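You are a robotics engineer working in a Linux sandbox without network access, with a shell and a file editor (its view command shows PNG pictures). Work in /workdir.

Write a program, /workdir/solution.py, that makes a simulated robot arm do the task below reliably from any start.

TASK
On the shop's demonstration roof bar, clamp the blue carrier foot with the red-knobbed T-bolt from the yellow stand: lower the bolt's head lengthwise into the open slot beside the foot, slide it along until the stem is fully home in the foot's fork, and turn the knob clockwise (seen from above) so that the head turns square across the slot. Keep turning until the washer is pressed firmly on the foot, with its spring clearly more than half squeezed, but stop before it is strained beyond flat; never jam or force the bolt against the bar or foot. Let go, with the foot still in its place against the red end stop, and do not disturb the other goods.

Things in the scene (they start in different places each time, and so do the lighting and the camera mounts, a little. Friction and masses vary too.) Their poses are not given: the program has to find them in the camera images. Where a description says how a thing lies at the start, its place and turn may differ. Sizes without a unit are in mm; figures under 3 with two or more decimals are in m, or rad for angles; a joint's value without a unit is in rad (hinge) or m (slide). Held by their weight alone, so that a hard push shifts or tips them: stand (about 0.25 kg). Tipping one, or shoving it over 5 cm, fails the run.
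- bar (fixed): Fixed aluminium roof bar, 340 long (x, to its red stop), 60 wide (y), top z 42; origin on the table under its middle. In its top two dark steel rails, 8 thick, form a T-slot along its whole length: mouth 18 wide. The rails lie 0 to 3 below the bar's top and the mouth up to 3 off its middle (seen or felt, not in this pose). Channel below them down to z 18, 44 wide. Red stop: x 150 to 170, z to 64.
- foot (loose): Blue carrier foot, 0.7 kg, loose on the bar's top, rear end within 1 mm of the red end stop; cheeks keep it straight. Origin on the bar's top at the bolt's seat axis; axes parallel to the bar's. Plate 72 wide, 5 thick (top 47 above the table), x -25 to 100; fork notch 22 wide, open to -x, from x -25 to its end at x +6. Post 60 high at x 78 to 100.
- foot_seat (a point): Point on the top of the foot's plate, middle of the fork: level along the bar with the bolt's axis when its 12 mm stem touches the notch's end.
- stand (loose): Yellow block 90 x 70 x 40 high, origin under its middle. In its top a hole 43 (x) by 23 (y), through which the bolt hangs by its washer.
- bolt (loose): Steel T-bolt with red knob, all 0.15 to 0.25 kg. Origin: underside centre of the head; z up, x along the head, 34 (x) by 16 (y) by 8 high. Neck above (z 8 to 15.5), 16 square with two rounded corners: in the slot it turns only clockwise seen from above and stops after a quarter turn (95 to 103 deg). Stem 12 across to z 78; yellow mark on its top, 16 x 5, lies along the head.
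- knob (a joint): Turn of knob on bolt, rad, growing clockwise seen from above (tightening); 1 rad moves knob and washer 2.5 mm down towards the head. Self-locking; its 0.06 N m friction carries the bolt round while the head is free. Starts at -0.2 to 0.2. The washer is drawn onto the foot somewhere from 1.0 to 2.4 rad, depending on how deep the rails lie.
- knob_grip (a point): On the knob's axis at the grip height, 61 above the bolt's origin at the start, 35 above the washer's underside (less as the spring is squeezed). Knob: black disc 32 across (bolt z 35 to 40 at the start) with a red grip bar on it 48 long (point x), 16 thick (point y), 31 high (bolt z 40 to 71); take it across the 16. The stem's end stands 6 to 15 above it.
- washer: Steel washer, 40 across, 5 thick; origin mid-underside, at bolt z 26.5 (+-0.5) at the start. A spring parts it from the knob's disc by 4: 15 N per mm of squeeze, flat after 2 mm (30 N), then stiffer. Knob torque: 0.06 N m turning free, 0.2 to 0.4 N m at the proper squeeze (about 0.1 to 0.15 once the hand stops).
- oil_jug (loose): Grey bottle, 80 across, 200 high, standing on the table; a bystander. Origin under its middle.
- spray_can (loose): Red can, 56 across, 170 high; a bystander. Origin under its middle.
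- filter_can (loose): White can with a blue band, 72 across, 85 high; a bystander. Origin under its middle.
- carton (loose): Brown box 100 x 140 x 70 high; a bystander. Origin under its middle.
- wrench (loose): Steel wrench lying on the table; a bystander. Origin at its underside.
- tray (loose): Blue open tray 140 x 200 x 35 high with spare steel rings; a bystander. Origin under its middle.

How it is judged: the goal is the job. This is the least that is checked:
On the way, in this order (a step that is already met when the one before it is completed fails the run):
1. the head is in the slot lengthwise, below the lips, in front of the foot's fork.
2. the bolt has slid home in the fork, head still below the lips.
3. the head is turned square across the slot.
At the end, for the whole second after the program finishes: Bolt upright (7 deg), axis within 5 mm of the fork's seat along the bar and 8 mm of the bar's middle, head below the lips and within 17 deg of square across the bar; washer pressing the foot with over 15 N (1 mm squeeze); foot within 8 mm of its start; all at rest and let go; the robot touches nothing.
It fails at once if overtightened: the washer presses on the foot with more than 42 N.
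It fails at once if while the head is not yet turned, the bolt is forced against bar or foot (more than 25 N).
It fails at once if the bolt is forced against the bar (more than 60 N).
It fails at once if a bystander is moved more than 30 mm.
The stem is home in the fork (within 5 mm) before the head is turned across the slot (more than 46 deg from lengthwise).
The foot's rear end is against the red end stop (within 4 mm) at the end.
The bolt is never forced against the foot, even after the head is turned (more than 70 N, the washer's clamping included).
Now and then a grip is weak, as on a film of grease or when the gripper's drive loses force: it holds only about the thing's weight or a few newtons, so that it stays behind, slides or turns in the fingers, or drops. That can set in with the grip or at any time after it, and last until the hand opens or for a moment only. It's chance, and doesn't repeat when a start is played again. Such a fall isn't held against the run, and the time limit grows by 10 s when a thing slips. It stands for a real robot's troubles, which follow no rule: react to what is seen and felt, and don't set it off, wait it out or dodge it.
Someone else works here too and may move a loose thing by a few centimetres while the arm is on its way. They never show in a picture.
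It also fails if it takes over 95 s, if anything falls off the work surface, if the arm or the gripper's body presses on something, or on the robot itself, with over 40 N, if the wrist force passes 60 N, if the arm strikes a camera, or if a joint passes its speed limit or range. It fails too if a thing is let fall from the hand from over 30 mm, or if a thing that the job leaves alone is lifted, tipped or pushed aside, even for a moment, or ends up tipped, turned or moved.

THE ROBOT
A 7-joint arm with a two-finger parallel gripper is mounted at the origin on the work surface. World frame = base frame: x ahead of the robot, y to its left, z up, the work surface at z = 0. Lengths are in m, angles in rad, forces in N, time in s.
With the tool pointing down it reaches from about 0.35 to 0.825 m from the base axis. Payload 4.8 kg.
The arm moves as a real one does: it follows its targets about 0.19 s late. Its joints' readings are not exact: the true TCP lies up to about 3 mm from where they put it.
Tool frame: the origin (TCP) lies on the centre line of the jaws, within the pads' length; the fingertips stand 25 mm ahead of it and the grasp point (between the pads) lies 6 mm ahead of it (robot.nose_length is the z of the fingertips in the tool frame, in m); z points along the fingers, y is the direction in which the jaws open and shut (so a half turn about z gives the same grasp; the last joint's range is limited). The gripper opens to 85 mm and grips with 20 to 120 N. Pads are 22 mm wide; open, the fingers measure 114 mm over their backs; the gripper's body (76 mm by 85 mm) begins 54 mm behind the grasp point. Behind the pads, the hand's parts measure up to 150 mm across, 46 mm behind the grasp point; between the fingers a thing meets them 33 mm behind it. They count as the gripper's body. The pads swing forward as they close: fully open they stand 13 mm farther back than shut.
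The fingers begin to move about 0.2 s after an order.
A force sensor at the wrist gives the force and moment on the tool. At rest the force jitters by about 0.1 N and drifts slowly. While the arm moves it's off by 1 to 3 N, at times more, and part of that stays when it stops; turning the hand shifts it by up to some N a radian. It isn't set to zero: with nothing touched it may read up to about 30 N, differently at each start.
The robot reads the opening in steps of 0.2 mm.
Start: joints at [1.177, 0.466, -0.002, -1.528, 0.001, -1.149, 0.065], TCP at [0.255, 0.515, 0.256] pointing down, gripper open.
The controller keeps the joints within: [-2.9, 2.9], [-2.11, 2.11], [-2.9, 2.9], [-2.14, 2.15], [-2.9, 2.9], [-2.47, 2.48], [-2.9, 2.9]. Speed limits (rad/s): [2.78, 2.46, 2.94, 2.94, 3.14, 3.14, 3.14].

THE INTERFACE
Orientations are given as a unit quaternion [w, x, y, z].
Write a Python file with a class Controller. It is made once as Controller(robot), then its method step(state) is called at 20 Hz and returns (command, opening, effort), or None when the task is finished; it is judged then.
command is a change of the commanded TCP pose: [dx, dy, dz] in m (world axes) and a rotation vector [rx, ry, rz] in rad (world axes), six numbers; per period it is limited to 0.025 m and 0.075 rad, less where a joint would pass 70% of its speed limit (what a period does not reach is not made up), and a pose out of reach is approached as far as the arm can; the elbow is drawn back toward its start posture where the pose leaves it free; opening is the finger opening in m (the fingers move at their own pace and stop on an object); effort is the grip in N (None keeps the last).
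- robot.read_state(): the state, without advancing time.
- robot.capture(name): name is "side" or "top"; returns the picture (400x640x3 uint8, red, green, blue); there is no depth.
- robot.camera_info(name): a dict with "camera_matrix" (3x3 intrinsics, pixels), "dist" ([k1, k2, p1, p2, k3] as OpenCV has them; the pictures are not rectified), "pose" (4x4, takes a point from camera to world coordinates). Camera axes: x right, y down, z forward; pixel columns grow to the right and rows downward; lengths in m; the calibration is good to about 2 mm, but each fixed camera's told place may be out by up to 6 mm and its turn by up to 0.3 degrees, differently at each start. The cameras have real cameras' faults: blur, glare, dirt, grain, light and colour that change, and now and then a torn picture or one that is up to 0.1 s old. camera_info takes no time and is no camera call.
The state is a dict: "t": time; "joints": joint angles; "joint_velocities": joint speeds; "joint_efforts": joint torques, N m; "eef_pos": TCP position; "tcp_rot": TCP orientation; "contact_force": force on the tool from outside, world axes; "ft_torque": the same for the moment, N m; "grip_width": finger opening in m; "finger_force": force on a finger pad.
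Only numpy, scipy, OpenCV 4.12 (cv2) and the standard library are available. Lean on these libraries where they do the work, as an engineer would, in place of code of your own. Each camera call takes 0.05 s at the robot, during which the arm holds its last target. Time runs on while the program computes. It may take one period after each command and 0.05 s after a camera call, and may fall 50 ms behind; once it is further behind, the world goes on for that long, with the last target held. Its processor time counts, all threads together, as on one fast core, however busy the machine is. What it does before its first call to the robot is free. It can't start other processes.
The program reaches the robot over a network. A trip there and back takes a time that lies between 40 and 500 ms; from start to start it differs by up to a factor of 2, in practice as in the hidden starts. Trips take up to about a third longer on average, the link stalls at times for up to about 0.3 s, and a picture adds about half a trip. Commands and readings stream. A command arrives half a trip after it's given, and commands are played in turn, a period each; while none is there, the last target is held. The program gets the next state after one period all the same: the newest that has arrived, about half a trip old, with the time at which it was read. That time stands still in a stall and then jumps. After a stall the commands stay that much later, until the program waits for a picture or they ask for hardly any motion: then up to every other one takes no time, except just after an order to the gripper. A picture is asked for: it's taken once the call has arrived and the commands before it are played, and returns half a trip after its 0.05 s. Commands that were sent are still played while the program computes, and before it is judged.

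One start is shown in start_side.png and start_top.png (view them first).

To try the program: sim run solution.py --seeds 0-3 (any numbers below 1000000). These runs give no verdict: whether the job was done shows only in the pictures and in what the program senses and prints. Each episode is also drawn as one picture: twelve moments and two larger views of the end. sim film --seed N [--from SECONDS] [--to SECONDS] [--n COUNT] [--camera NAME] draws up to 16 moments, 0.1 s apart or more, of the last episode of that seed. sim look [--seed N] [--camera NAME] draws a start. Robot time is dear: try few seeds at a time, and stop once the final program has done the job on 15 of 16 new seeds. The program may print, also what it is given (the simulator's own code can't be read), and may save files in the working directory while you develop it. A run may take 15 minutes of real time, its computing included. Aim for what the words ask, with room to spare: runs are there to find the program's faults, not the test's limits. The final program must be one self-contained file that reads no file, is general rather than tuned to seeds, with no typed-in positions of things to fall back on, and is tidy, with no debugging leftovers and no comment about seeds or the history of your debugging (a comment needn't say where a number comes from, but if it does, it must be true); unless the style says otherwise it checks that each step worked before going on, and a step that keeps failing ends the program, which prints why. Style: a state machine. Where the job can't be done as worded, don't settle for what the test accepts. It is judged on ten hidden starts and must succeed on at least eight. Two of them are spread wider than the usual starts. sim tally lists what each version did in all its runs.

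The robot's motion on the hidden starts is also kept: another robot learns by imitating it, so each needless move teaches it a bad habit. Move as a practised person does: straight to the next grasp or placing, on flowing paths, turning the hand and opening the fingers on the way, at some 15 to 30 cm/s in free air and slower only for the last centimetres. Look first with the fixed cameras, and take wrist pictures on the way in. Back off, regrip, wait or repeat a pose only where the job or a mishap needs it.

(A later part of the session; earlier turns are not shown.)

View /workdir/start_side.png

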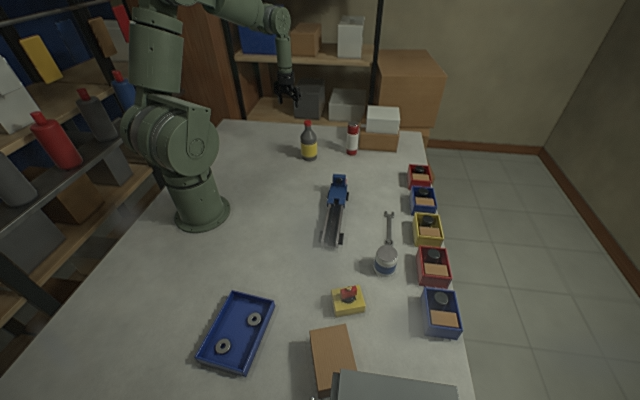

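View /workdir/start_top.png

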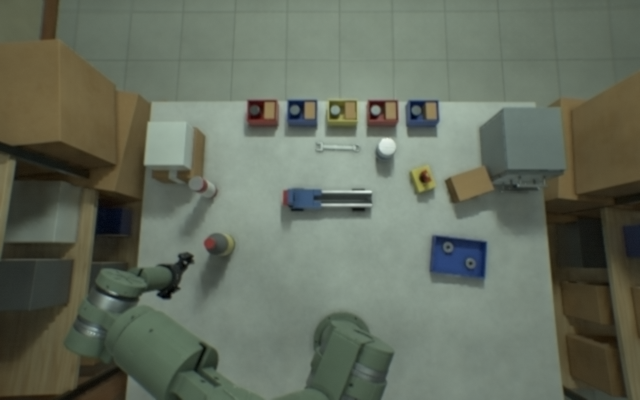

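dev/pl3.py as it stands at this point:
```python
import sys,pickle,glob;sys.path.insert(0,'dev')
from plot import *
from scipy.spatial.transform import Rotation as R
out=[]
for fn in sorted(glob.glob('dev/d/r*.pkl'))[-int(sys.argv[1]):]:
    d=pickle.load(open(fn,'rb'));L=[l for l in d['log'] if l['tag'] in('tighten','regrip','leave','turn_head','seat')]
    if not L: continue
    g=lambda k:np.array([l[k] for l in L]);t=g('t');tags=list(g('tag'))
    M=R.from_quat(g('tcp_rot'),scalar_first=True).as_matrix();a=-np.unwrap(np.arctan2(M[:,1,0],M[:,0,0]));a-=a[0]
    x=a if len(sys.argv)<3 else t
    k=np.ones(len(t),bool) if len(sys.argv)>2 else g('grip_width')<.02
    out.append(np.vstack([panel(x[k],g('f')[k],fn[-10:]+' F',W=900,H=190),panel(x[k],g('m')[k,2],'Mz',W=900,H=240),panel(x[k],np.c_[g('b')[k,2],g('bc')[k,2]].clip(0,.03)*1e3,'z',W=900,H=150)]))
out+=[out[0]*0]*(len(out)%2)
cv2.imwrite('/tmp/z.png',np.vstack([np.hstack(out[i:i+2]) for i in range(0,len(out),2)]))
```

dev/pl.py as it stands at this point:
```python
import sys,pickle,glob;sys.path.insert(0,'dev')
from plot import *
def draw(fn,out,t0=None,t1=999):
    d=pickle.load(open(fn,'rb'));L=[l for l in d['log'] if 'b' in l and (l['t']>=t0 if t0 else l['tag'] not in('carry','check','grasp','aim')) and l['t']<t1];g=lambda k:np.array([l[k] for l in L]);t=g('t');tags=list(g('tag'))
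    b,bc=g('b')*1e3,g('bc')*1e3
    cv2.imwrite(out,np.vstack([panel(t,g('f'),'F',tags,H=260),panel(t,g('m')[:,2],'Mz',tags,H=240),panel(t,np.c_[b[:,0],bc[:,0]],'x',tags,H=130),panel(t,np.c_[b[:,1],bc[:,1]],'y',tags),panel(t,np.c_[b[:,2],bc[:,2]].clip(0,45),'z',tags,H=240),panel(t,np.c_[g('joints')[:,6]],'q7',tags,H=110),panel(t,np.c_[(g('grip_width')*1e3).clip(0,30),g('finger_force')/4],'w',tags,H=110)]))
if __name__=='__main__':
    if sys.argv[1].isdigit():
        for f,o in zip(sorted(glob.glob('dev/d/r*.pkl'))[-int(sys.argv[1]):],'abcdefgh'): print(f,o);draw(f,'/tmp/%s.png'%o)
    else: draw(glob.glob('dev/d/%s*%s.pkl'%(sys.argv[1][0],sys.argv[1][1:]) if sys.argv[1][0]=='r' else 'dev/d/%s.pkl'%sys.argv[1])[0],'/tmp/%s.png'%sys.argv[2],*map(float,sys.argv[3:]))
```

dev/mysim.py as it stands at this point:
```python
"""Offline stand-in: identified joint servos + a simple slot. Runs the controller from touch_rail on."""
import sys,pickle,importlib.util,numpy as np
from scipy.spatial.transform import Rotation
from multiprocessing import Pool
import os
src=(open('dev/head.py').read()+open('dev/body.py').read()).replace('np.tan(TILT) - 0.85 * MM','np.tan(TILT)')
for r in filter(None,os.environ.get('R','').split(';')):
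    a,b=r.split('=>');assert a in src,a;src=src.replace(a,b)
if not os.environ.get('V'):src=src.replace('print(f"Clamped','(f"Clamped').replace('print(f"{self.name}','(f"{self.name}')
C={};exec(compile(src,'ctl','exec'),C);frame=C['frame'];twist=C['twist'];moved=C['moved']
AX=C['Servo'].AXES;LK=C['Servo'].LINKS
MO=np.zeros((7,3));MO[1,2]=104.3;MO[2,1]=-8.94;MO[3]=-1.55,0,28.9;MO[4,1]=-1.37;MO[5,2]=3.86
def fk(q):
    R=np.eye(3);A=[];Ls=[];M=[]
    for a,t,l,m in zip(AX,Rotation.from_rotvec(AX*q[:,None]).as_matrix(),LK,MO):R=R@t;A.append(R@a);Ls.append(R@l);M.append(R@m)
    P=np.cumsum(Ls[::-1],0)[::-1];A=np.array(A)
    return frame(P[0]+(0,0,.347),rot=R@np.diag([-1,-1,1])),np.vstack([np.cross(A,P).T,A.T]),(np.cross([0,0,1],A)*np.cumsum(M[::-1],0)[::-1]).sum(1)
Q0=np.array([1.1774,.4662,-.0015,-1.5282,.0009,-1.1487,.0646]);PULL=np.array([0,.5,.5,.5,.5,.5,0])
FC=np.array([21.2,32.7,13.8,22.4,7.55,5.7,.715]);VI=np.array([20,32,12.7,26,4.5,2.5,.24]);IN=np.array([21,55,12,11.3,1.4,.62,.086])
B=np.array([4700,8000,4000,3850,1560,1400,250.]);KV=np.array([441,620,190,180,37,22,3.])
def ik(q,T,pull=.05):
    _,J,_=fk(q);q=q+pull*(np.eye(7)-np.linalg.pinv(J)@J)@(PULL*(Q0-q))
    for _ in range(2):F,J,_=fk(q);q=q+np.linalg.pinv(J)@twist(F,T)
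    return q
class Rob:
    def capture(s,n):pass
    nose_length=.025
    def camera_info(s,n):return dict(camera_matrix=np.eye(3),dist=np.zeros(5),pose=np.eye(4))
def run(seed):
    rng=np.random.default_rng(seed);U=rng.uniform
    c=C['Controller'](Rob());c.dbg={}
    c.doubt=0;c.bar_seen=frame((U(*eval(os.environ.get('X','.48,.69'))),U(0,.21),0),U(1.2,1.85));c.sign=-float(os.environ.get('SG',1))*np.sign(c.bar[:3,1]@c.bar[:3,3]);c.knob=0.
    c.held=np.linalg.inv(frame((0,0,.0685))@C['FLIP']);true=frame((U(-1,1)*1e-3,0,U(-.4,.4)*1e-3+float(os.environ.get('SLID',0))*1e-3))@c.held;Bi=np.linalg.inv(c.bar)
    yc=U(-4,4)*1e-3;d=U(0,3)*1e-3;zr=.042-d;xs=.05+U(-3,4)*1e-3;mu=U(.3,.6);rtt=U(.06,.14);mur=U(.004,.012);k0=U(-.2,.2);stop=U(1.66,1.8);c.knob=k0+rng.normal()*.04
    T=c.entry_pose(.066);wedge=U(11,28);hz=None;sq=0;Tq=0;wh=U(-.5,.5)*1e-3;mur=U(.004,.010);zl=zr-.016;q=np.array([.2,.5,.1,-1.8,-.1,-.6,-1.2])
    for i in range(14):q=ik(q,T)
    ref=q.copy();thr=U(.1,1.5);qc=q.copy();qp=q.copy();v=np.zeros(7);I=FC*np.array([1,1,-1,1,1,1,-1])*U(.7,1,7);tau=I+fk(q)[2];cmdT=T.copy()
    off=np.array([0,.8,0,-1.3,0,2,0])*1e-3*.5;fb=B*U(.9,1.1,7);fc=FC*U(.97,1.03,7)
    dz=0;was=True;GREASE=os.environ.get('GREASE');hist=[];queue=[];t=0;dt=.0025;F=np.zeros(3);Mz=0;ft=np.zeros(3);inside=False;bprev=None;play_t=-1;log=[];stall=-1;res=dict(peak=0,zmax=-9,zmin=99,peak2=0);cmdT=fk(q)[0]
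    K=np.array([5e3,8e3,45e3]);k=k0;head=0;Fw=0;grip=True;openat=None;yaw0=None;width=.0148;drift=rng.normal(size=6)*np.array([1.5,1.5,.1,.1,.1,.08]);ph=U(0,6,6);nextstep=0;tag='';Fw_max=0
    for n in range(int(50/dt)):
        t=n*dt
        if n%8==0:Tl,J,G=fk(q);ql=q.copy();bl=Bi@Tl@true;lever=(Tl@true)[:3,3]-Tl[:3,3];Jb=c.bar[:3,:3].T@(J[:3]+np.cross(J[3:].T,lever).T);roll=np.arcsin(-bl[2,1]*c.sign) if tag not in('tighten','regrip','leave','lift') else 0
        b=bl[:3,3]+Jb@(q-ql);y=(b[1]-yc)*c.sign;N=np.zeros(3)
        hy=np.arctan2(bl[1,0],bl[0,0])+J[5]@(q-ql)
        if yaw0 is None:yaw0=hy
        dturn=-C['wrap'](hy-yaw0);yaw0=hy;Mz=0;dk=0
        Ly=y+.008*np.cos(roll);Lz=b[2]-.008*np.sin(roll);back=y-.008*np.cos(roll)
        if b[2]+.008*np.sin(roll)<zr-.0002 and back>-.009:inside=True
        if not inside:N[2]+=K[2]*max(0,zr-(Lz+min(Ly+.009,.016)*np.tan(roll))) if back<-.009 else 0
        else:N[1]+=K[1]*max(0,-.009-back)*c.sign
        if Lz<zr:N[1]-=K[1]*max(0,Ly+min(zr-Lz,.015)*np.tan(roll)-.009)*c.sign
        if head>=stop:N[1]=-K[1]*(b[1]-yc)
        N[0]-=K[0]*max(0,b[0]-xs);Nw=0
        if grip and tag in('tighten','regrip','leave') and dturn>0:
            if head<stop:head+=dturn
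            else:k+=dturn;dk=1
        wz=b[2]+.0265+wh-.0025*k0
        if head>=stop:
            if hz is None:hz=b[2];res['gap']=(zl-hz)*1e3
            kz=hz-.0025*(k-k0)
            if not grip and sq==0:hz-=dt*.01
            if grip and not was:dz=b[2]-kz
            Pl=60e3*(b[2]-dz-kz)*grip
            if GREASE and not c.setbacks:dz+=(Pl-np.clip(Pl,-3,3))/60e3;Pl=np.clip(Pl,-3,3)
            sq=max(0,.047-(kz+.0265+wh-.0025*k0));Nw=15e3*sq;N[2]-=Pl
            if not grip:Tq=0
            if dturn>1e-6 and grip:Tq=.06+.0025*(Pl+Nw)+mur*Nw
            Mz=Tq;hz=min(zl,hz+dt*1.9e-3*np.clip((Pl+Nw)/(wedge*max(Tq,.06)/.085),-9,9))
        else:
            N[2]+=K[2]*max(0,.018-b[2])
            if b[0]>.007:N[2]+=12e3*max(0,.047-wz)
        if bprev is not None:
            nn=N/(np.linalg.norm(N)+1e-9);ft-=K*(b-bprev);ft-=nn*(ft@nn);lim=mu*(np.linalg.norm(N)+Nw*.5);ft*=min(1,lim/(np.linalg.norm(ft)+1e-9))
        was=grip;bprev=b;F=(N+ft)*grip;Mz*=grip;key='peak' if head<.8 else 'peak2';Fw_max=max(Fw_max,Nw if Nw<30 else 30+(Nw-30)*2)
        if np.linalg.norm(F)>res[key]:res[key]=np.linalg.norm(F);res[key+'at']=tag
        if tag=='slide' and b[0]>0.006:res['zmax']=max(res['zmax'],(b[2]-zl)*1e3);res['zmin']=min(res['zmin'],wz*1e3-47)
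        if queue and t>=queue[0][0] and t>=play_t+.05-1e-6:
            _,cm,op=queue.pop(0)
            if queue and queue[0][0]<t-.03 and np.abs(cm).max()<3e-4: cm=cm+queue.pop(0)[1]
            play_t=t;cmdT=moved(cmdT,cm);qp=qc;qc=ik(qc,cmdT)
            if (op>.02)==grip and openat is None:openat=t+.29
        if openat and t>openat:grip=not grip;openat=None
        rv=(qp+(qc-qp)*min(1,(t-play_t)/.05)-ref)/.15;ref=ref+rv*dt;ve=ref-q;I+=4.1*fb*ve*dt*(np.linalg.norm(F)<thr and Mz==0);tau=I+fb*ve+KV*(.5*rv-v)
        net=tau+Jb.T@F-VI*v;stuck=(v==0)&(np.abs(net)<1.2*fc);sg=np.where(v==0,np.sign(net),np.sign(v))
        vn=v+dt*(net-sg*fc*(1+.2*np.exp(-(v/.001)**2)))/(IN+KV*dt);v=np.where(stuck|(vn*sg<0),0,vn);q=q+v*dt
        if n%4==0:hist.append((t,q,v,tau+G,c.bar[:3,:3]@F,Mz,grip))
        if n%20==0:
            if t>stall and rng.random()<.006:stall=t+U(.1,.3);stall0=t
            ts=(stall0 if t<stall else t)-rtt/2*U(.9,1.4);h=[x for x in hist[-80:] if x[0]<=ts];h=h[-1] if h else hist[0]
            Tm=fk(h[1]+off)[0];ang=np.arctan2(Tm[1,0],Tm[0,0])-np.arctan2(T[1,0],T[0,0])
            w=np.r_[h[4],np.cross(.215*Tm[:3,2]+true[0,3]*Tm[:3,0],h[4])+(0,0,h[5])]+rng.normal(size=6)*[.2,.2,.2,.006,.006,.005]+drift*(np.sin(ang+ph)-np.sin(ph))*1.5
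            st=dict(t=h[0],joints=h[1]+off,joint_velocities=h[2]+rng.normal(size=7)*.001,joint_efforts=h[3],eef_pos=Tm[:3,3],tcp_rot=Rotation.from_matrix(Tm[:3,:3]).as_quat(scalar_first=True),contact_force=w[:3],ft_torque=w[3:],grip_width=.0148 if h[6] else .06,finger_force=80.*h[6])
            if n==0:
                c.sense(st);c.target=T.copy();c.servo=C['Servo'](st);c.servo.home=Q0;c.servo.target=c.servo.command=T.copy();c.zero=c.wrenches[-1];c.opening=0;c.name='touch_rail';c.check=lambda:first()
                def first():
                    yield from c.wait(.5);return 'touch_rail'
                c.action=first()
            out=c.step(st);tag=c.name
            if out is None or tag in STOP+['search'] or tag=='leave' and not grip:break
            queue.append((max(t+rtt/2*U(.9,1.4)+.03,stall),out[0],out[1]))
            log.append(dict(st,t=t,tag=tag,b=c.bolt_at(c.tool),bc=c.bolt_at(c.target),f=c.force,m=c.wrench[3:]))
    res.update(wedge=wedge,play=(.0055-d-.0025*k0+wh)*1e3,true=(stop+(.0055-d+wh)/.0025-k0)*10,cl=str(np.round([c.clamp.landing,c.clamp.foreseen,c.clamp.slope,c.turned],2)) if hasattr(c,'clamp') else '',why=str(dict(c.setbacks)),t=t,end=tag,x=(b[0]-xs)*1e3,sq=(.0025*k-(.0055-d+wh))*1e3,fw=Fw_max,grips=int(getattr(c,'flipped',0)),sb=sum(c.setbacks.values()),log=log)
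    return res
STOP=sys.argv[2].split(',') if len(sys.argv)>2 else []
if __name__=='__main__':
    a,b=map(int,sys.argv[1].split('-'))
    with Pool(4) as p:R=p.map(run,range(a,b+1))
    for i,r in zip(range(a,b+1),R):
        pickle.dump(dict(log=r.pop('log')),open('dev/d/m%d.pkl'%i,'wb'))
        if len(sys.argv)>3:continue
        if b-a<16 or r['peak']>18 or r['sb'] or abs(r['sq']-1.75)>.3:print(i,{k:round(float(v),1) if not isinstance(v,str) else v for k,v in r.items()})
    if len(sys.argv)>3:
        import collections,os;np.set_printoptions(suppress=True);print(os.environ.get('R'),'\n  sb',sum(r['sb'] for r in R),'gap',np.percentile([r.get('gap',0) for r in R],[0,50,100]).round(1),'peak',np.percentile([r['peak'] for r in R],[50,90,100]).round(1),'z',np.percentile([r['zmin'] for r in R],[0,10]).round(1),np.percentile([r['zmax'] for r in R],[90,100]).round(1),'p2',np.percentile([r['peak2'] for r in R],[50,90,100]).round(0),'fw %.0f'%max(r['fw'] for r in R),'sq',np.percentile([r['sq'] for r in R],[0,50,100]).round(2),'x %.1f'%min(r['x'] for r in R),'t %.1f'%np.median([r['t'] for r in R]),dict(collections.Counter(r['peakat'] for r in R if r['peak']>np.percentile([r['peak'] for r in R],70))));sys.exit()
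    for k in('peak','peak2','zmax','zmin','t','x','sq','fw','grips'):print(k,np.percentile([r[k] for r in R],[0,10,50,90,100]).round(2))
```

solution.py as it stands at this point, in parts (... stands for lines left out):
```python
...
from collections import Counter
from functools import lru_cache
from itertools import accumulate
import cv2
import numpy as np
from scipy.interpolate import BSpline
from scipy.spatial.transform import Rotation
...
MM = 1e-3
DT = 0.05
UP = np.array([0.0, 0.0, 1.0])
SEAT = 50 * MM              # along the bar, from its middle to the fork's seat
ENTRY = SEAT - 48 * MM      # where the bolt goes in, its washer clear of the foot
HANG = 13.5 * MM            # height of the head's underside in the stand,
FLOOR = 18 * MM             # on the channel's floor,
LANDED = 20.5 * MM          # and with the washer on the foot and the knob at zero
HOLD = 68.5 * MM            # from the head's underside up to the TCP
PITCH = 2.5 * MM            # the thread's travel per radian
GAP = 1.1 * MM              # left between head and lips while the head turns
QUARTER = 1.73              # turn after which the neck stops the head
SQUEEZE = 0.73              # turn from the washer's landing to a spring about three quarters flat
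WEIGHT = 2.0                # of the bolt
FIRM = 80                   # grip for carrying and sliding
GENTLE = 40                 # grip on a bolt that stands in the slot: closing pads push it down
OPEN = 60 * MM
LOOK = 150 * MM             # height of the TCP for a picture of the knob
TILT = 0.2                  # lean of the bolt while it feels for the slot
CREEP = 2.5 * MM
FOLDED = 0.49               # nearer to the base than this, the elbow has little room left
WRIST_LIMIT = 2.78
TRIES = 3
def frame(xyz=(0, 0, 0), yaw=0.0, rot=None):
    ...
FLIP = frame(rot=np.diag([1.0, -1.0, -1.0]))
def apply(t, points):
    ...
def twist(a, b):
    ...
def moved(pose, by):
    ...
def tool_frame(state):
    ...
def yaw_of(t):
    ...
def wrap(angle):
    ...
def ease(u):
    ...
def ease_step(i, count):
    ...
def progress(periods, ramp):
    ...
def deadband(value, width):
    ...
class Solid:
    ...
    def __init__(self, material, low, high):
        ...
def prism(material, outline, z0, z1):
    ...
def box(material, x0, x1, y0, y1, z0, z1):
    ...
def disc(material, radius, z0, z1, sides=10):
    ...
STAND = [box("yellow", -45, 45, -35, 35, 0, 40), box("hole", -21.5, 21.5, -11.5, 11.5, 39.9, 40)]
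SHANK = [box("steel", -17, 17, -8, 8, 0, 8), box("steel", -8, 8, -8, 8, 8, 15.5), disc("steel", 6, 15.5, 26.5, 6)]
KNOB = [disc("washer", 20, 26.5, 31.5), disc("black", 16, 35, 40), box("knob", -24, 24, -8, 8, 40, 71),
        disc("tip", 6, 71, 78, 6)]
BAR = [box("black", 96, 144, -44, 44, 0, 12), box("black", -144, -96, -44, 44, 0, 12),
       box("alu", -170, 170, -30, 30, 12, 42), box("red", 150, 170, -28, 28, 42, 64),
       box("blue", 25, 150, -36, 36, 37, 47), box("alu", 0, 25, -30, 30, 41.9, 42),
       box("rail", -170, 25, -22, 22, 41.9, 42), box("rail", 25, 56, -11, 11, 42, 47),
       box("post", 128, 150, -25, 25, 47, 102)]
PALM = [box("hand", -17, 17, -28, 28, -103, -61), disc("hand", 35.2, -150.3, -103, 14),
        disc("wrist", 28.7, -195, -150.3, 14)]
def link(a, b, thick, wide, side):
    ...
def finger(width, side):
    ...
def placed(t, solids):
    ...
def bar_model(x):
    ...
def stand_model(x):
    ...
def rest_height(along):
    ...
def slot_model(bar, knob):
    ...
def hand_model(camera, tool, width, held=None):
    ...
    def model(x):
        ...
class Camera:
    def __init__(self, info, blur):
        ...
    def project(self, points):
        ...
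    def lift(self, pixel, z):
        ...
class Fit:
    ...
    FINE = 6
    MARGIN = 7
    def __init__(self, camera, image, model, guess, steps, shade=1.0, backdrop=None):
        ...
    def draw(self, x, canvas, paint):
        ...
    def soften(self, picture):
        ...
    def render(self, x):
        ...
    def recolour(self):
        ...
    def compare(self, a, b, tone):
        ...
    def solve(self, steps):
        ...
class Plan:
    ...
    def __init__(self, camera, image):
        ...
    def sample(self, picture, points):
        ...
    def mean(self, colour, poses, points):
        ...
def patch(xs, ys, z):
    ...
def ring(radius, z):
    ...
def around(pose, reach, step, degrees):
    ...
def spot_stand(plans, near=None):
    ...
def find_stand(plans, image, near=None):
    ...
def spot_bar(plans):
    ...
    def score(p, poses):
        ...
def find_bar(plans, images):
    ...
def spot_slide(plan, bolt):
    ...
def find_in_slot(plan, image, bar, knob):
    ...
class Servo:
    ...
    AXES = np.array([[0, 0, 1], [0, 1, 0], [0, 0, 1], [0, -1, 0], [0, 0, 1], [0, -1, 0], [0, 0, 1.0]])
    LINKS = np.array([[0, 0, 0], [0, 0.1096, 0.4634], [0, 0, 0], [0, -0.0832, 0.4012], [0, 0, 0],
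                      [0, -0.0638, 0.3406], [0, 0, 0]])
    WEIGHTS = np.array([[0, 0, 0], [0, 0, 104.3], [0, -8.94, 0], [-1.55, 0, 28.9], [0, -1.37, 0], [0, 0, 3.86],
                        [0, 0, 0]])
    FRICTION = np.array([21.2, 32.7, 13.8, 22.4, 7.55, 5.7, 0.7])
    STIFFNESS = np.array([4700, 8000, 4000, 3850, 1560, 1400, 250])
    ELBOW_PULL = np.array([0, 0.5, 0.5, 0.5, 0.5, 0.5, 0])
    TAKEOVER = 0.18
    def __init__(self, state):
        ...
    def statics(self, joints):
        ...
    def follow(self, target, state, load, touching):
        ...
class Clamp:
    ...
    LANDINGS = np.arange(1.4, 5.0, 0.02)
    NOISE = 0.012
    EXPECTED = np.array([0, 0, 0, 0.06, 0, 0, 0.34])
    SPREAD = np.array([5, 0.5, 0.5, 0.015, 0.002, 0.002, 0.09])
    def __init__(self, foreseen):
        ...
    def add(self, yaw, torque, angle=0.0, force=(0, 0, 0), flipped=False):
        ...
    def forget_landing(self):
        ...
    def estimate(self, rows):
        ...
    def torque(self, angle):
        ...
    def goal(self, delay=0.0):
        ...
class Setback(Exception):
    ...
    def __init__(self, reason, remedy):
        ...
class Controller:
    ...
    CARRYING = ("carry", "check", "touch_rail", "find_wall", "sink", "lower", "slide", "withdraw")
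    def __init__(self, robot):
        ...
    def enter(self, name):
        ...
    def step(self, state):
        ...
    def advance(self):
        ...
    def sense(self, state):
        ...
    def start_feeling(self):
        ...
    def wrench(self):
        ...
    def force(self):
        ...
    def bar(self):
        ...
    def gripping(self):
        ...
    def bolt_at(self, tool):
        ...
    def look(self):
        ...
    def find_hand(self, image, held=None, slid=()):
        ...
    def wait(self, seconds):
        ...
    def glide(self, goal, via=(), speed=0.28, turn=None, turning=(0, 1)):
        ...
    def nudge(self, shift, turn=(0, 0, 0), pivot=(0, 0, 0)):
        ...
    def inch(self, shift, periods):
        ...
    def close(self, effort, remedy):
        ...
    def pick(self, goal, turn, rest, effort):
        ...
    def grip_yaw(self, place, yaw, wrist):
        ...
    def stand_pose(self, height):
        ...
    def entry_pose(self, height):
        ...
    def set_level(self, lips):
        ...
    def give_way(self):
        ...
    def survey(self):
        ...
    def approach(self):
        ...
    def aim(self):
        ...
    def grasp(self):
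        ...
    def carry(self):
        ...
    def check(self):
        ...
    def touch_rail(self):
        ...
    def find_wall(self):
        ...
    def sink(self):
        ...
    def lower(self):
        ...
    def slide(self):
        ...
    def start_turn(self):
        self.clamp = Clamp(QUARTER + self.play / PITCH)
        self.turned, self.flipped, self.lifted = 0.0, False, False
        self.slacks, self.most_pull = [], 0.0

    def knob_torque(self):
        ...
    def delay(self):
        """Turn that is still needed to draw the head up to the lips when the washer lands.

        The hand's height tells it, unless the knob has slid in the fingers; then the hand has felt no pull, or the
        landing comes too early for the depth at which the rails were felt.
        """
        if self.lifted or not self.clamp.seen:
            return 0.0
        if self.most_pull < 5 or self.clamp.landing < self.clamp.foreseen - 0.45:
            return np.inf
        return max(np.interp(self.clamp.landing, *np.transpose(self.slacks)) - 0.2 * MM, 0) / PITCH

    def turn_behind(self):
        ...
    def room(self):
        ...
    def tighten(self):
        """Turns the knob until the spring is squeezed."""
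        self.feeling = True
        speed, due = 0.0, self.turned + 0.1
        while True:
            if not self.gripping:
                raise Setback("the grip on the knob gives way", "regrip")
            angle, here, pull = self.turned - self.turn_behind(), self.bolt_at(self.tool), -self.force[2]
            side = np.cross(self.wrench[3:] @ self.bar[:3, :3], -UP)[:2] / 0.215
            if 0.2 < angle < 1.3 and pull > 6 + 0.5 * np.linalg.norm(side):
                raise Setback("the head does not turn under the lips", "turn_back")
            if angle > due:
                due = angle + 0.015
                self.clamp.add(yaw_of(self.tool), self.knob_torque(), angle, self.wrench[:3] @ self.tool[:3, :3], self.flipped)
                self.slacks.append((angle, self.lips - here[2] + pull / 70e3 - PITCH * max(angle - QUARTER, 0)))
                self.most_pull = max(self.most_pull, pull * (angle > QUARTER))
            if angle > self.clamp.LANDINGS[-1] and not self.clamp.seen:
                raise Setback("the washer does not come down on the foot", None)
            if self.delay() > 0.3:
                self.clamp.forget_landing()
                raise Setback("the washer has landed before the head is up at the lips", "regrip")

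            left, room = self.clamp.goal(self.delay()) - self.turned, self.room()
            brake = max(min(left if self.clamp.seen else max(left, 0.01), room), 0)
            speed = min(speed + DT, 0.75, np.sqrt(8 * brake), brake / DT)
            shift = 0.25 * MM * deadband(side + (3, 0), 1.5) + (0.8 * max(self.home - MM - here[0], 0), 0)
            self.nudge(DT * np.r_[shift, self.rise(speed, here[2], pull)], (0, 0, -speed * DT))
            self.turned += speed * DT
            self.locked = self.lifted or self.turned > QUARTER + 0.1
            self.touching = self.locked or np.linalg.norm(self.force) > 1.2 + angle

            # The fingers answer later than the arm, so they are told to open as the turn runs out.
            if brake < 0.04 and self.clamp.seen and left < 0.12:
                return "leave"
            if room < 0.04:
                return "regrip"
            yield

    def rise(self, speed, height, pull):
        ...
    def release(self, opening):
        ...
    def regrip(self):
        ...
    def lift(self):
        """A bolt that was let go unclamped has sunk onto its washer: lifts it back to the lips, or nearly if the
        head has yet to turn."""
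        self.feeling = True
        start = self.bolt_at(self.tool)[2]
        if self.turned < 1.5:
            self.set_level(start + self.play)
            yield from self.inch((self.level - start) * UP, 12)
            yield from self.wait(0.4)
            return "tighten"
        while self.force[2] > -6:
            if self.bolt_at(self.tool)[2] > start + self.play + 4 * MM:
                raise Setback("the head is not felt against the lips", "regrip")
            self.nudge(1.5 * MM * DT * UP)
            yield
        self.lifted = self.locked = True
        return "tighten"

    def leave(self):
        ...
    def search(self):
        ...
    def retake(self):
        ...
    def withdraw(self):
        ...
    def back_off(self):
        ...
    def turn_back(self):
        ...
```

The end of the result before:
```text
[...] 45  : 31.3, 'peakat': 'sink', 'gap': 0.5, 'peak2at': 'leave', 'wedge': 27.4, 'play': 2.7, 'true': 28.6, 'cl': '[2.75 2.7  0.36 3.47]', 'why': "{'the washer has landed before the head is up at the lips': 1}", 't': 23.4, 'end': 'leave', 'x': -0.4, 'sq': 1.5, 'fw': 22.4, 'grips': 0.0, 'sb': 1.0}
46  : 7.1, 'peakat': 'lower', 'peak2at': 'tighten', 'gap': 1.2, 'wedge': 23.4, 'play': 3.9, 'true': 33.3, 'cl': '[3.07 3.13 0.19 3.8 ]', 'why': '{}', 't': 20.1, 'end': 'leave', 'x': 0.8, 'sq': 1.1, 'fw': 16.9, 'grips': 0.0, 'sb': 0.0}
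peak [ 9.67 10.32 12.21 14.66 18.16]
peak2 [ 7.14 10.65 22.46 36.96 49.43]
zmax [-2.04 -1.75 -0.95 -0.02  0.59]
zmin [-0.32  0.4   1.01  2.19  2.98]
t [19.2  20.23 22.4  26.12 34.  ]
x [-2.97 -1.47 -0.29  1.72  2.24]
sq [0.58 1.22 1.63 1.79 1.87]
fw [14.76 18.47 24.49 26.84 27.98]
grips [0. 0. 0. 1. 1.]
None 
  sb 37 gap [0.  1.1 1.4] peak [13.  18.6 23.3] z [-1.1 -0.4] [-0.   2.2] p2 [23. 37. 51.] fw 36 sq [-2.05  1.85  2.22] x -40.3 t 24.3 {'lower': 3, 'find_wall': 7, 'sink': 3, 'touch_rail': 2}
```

```bash
cd /workdir; export OMP_NUM_THREADS=1; python3 - <<'E'
s=open('dev/body.py').read()
def rep(a,b):
    global s
    assert a in s,a
    s=s.replace(a,b)
rep("self.slacks, self.most_pull = [], 0.0","self.felt = []")
rep("""        if self.most_pull < 5 or self.clamp.landing < self.clamp.foreseen - 0.45:
            return np.inf
        return max(np.interp(self.clamp.landing, *np.transpose(self.slacks)) - 0.2 * MM, 0) / PITCH
""","""        angle, height, pull = np.transpose(self.felt)
        pull = pull - np.interp(QUARTER - 0.2, angle, pull)
        if pull[angle > QUARTER].max() < 5.5 or self.clamp.landing < self.clamp.foreseen - 0.45:
            return np.inf
        head = height - pull / 70e3 + PITCH * (angle - QUARTER).clip(0)
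        return max(self.lips - np.interp(self.clamp.landing, angle, head) - 0.2 * MM, 0) / PITCH
""")
rep("""                self.slacks.append((angle, self.lips - here[2] + pull / 70e3 - PITCH * max(angle - QUARTER, 0)))
                self.most_pull = max(self.most_pull, pull * (angle > QUARTER))
""","""                self.felt.append((angle, here[2], pull))
""")
open('dev/body.py','w').write(s)
E
R="            left, room = self=>            if self.turned>3.6:print(round(angle,2),round(self.turned,2),round(self.clamp.landing,2),self.clamp.seen,round(self.clamp.slope,2),np.round(self.clamp.rows[-1],2),round(pull))
            left, room = self" python3 dev/mysim.py 27-27 none | head -50
```

```text
3.29 3.6 4.06 False 0.34 [ 3.29 -0.04  1.   -0.43 -0.9   1.   -3.03 -0.  ] 14
3.34 3.64 4.06 False 0.34 [ 3.34 -0.04  1.   -0.47 -0.88  1.   -2.16 -0.  ] 12
3.36 3.68 4.06 False 0.34 [ 3.36 -0.04  1.   -0.49 -0.87  1.   -4.06 -0.  ] 12
3.41 3.71 4.07 False 0.34 [ 3.41 -0.04  1.   -0.53 -0.85  1.   -1.96 -0.  ] 11
3.45 3.75 4.07 False 0.34 [ 3.45 -0.04  1.   -0.56 -0.83  1.   -2.27 -0.  ] 9
3.47 3.79 4.07 False 0.34 [ 3.47 -0.03  1.   -0.58 -0.81  1.   -1.95 -0.  ] 10
3.5 3.83 4.08 False 0.34 [ 3.5  -0.03  1.   -0.61 -0.8   1.   -4.14 -0.  ] 12
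3.55 3.86 4.08 False 0.34 [ 3.55 -0.02  1.   -0.65 -0.76  1.   -2.62 -0.  ] 11
3.6 3.9 4.1 False 0.34 [ 3.6  -0.02  1.   -0.68 -0.73  1.   -2.63 -0.  ] 8
3.61 3.94 4.1 False 0.34 [ 3.6  -0.02  1.   -0.68 -0.73  1.   -2.63 -0.  ] 9
3.66 3.97 4.11 False 0.34 [ 3.66 -0.02  1.   -0.72 -0.69  1.   -2.1  -0.  ] 8
4.01 4.0 4.11 False 0.34 [ 0.   -0.08  1.    1.    0.02  0.    0.    0.  ] 8
4.0 4.0 4.11 False 0.34 [ 0.   -0.08  1.    1.    0.02  0.    0.    0.  ] -21
4.0 4.01 4.11 False 0.34 [ 0.   -0.08  1.    1.    0.02  0.    0.    0.  ] -12
4.0 4.01 4.11 False 0.34 [ 0.   -0.08  1.    1.    0.02  0.    0.    0.  ] -13
4.0 4.02 4.11 False 0.34 [ 0.   -0.08  1.    1.    0.02  0.    0.    0.  ] -11
4.0 4.04 4.11 False 0.34 [ 0.   -0.08  1.    1.    0.02  0.    0.    0.  ] -7
4.0 4.05 4.11 False 0.34 [ 0.   -0.08  1.    1.    0.02  0.    0.    0.  ] -7
4.0 4.07 4.11 False 0.34 [ 0.   -0.08  1.    1.    0.02  0.    0.    0.  ] -5
4.0 4.09 4.11 False 0.34 [ 0.   -0.08  1.    1.    0.02  0.    0.    0.  ] -7
4.01 4.11 4.11 False 0.34 [ 0.   -0.08  1.    1.    0.02  0.    0.    0.  ] -7
4.01 4.14 4.11 False 0.34 [ 0.   -0.08  1.    1.    0.02  0.    0.    0.  ] -7
4.02 4.16 4.11 False 0.34 [ 0.   -0.08  1.    1.    0.02  0.    0.    0.  ] -6
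4.03 4.19 4.11 False 0.34 [ 0.   -0.08  1.    1.    0.02  0.    0.    0.  ] -6
4.04 4.23 4.11 False 0.34 [ 0.   -0.08  1.    1.    0.02  0.    0.    0.  ] -6
4.06 4.26 4.11 False 0.34 [ 0.   -0.08  1.    1.    0.02  0.    0.    0.  ] -6
4.08 4.3 4.11 False 0.34 [ 0.   -0.08  1.    1.    0.02  0.    0.    0.  ] -5
4.1 4.34 4.11 False 0.34 [ 0.   -0.08  1.    1.    0.02  0.    0.    0.  ] -5
4.12 4.37 3.86 True 0.32 [ 4.12  0.07  1.    0.96  0.29  1.   -0.   -1.7 ] -4
4.15 4.41 3.85 True 0.32 [ 4.15  0.08  1.    0.96  0.27  1.   -0.   -1.82] -4
4.16 4.45 3.85 True 0.31 [ 4.16  0.08  1.    0.97  0.25  1.   -0.   -2.03] -4
4.19 4.49 3.86 True 0.32 [ 4.19  0.1   1.    0.97  0.23  1.   -0.   -1.89] -3
4.22 4.52 3.84 True 0.3 [ 4.22  0.09  1.    0.98  0.2   1.   -0.   -2.03] -3
4.26 4.56 3.85 True 0.31 [ 4.26  0.11  1.    0.99  0.16  1.   -0.   -1.62] -3
27 {'peak': 10.4, 'zmax': -1.9, 'zmin': 2.3, 'peak2': 31.2, 'peakat': 'sink', 'peak2at': 'tighten', 'gap': 1.2, 'wedge': 16.1, 'play': 5.6, 'true': 40.4, 'cl': '[3.85 4.05 0.31 4.58]', 'why': '{}', 't': 24.5, 'end': 'leave', 'x': 0.5, 'sq': 1.2, 'fw': 18.4, 'grips': 1.0, 'sb': 0.0}
peak [10.44 10.44 10.44 10.44 10.44]
peak2 [31.19 31.19 31.19 31.19 31.19]
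zmax [-1.89 -1.89 -1.89 -1.89 -1.89]
zmin [2.3 2.3 2.3 2.3 2.3]
t [24.5 24.5 24.5 24.5 24.5]
x [0.49 0.49 0.49 0.49 0.49]
sq [1.23 1.23 1.23 1.23 1.23]
fw [18.45 18.45 18.45 18.45 18.45]
grips [1. 1. 1. 1. 1.]
```

```bash
cd /workdir; export OMP_NUM_THREADS=1; python3 - <<'E'
s=open('dev/body.py').read()
def rep(a,b):
    global s
    assert a in s,a
    s=s.replace(a,b)
rep("        while self.force[2] > -6:\n","        while max(wrench[2] for wrench in self.wrenches[-4:]) - self.zero[2] > -5:\n")
open('dev/body.py','w').write(s)
s=open('dev/mysim.py').read()
rep("if grip and not was:dz=b[2]-kz","if grip and not was:k+=lost;lost=0;dz=b[2]-kz\n            if was and not grip:lost=c.turned-(k-k0+head)")
rep("dz=0;was=True","lost=0;dz=0;was=True");rep("d=U(0,3)*1e-3","d=U(0,float(os.environ.get('D',3)))*1e-3")
open('dev/mysim.py','w').write(s)
E
D=0.5 python3 dev/mysim.py 0-63 none q; D=0.5 R='if self.clamp.seen else "lift"=>if self.clamp.seen or setattr(self,"lifted",self.clamp.landing<self.turned+.2) or self.lifted else "lift"' python3 dev/mysim.py 0-63 none q;  GREASE=1 python3 dev/mysim.py 0-63 none | tail -9; python3 dev/mysim.py 0-63 none q
```

```text
None 
  sb 0 gap [0.8 1.  1.5] peak [12.1 14.6 17.4] z [0.9 1.3] [-0.8  0.5] p2 [23. 33. 36.] fw 28 sq [1.35 1.74 1.87] x -2.1 t 25.4 {'lower': 10, 'sink': 5, 'find_wall': 4}
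if self.clamp.seen else "lift"=>if self.clamp.seen or setattr(self,"lifted",self.clamp.landing<self.turned+.2) or self.lifted else "lift" 
  sb 0 gap [0.8 1.  1.5] peak [12.1 14.6 17.4] z [0.9 1.3] [-0.8  0.5] p2 [23. 33. 36.] fw 28 sq [1.22 1.72 1.86] x -2.1 t 24.8 {'lower': 10, 'sink': 5, 'find_wall': 4}
peak [ 9.22 10.23 12.25 14.72 18.16]
peak2 [ 4.93 13.82 29.43 39.79 49.51]
zmax [-2.04 -1.59 -0.9  -0.09  0.59]
zmin [-0.51  0.35  1.19  2.19  3.41]
t [19.55 21.84 23.6  26.95 50.  ]
x [-3.31 -1.74 -0.59  0.6   0.92]
sq [1.14 1.49 1.68 1.82 1.9 ]
fw [17.15 22.31 25.22 27.3  28.57]
grips [0. 0. 0. 1. 1.]
None 
  sb 1 gap [0.5 1.  2.1] peak [12.3 14.7 18.2] z [-0.5  0.4] [-0.1  0.6] p2 [22. 29. 41.] fw 28 sq [1.52 1.76 1.88] x -1.8 t 20.9 {'find_wall': 7, 'lower': 6, 'sink': 6}
```

```bash
cd /workdir; export OMP_NUM_THREADS=1; sh dev/mk; GREASE=1 python3 dev/mysim.py 0-63 none | grep "'t': [45]"; for p in C:103 E:100 F:101; do f=${p%:*}; (cat dev/run.py; echo "FAULT='$f'"; cat dev/faults.py) > dev/fault.py; echo == $f; sim run dev/fault.py --seeds ${p#*:} | grep -v "^1 run"; done; python3 dev/pl3.py 2 t;  python3 dev/pl.py 3
```

View /tmp/z.png

View /tmp/a.png

```text
55 {'peak': 12.8, 'zmax': -0.6, 'zmin': 2.0, 'peak2': 24.9, 'peakat': 'lower', 'peak2at': 'regrip', 'gap': 1.0, 'wedge': 12.4, 'play': 3.8, 'true': 31.7, 'cl': '[2.87 2.87 0.34 3.72]', 'why': "{'the washer has landed before the head is up at the lips': 1}", 't': 50.0, 'end': 'regrip', 'x': -0.6, 'sq': 1.4, 'fw': 20.5, 'grips': 0.0, 'sb': 1.0}
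== C
seed 103: ran (53.48 s, 0.97 s of it while the program computed)
  peaks (forces smoothed over 0.04 s; joint_speed as a share of its limit): {'wrist_N': 40.08, 'joint_speed': 0.36}
  printed:
    id r1799228246426442310
    slide: the bolt is stopped short of the seat; going on with back_off
    slide: the bolt is stopped short of the seat; going on with back_off
    tighten: the washer has landed before the head is up at the lips; going on with regrip
    Clamped +3.1 mm from where the seat was seen. The washer landed after 3.11 rad (foreseen 3.40); the turn ended after 3.84 rad at 0.29 N m.
    survey@0.0 approach@0.8 aim@3.8 grasp@4.6 carry@7.4 check@10.3 touch_rail@11.0 find_wall@14.6 sink@16.6 lower@18.1 slide@20.5 back_off@22.4 search@22.7 retake@24.6 slide@28.1 back_off@33.3 search@33.6 retake@35.4 slide@39.1 tighten@41.4 regrip@46.3 lift@47.8 tighten@48.7 leave@50.0
    shift=[-9.9  7.4  0. ] bias=[-0.4  0.3 -0.6] touch=[ 2.4 -8.1 40.4] middle=-3.4 lips=24.4 play=4.2 level=22.3 home=53.1 knob=-110.0 found=[46.4 -3.4] onset=[3112.1 3398.3  315.3    0. ]
    {'touch_rail': 2, 'find_wall': 8, 'sink': 15, 'lower': 10, 'slide': 28, 'back_off': 40, 'search': 35, 'retake': 14, 'tighten': 39, 'regrip': 27, 'lift': 10, 'leave': 21}
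seed 103 drawn, picture: /workdir/pics/film_60_103.png
== E
seed 100: ran (33.71 s, 0.69 s of it while the program computed)
  peaks (forces smoothed over 0.04 s; joint_speed as a share of its limit): {'wrist_N': 12.39, 'joint_speed': 0.28}
  printed:
    id r1799228358550624317
    tighten: the grip on the knob gives way; going on with regrip
    Clamped -1.8 mm from where the seat was seen. The washer landed after 2.95 rad (foreseen 3.10); the turn ended after 3.68 rad at 0.24 N m.
    survey@0.0 approach@0.7 aim@4.1 grasp@4.9 carry@7.2 check@9.5 touch_rail@10.0 find_wall@13.3 sink@15.4 lower@17.0 slide@19.2 tighten@23.1 regrip@26.9 lift@28.1 tighten@28.7 leave@30.6
    shift=[ -2.8 -14.4   0. ] bias=[-0.5  0.2 -0.6] touch=[ 2.5 -8.  40.4] middle=-2.3 lips=24.2 play=3.4 level=22.5 home=48.2 knob=127.6 onset=[2949.2 3099.7  243.1    0. ]
    {'touch_rail': 2, 'find_wall': 8, 'sink': 14, 'lower': 13, 'slide': 9, 'tighten': 10, 'regrip': 3, 'lift': 6, 'leave': 9}
seed 100 drawn, picture: /workdir/pics/film_61_100.png
== F
seed 101: ran (36.16 s, 0.75 s of it while the program computed)
  peaks (forces smoothed over 0.04 s; joint_speed as a share of its limit): {'wrist_N': 22.79, 'joint_speed': 0.29}
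  printed:
    id r1799228435607878724
    tighten: the grip on the knob gives way; going on with regrip
    Clamped +2.6 mm from where the seat was seen. The washer landed after 2.90 rad (foreseen 3.29); the turn ended after 3.68 rad at 0.28 N m.
    survey@0.0 approach@0.8 aim@4.2 grasp@5.0 carry@7.4 check@9.5 touch_rail@10.2 find_wall@13.6 sink@16.6 lower@17.9 slide@20.0 tighten@24.7 regrip@26.1 lift@27.3 tighten@28.3 leave@32.8
    shift=[ -1.7 -13.5   0. ] bias=[-0.4  0.3 -0.7] touch=[ 2.4 -8.2 41.1] middle=2.6 lips=26.4 play=3.9 level=24.4 home=52.6 knob=-200.0 onset=[2903.1 3292.4  284.1   51.3]
    {'touch_rail': 3, 'find_wall': 10, 'sink': 10, 'lower': 8, 'slide': 3, 'tighten': 23, 'regrip': 3, 'lift': 12, 'leave': 17}
seed 101 drawn, picture: /workdir/pics/film_62_101.png
dev/d/r1799228246426442310.pkl a
dev/d/r1799228358550624317.pkl b
dev/d/r1799228435607878724.pkl c
```

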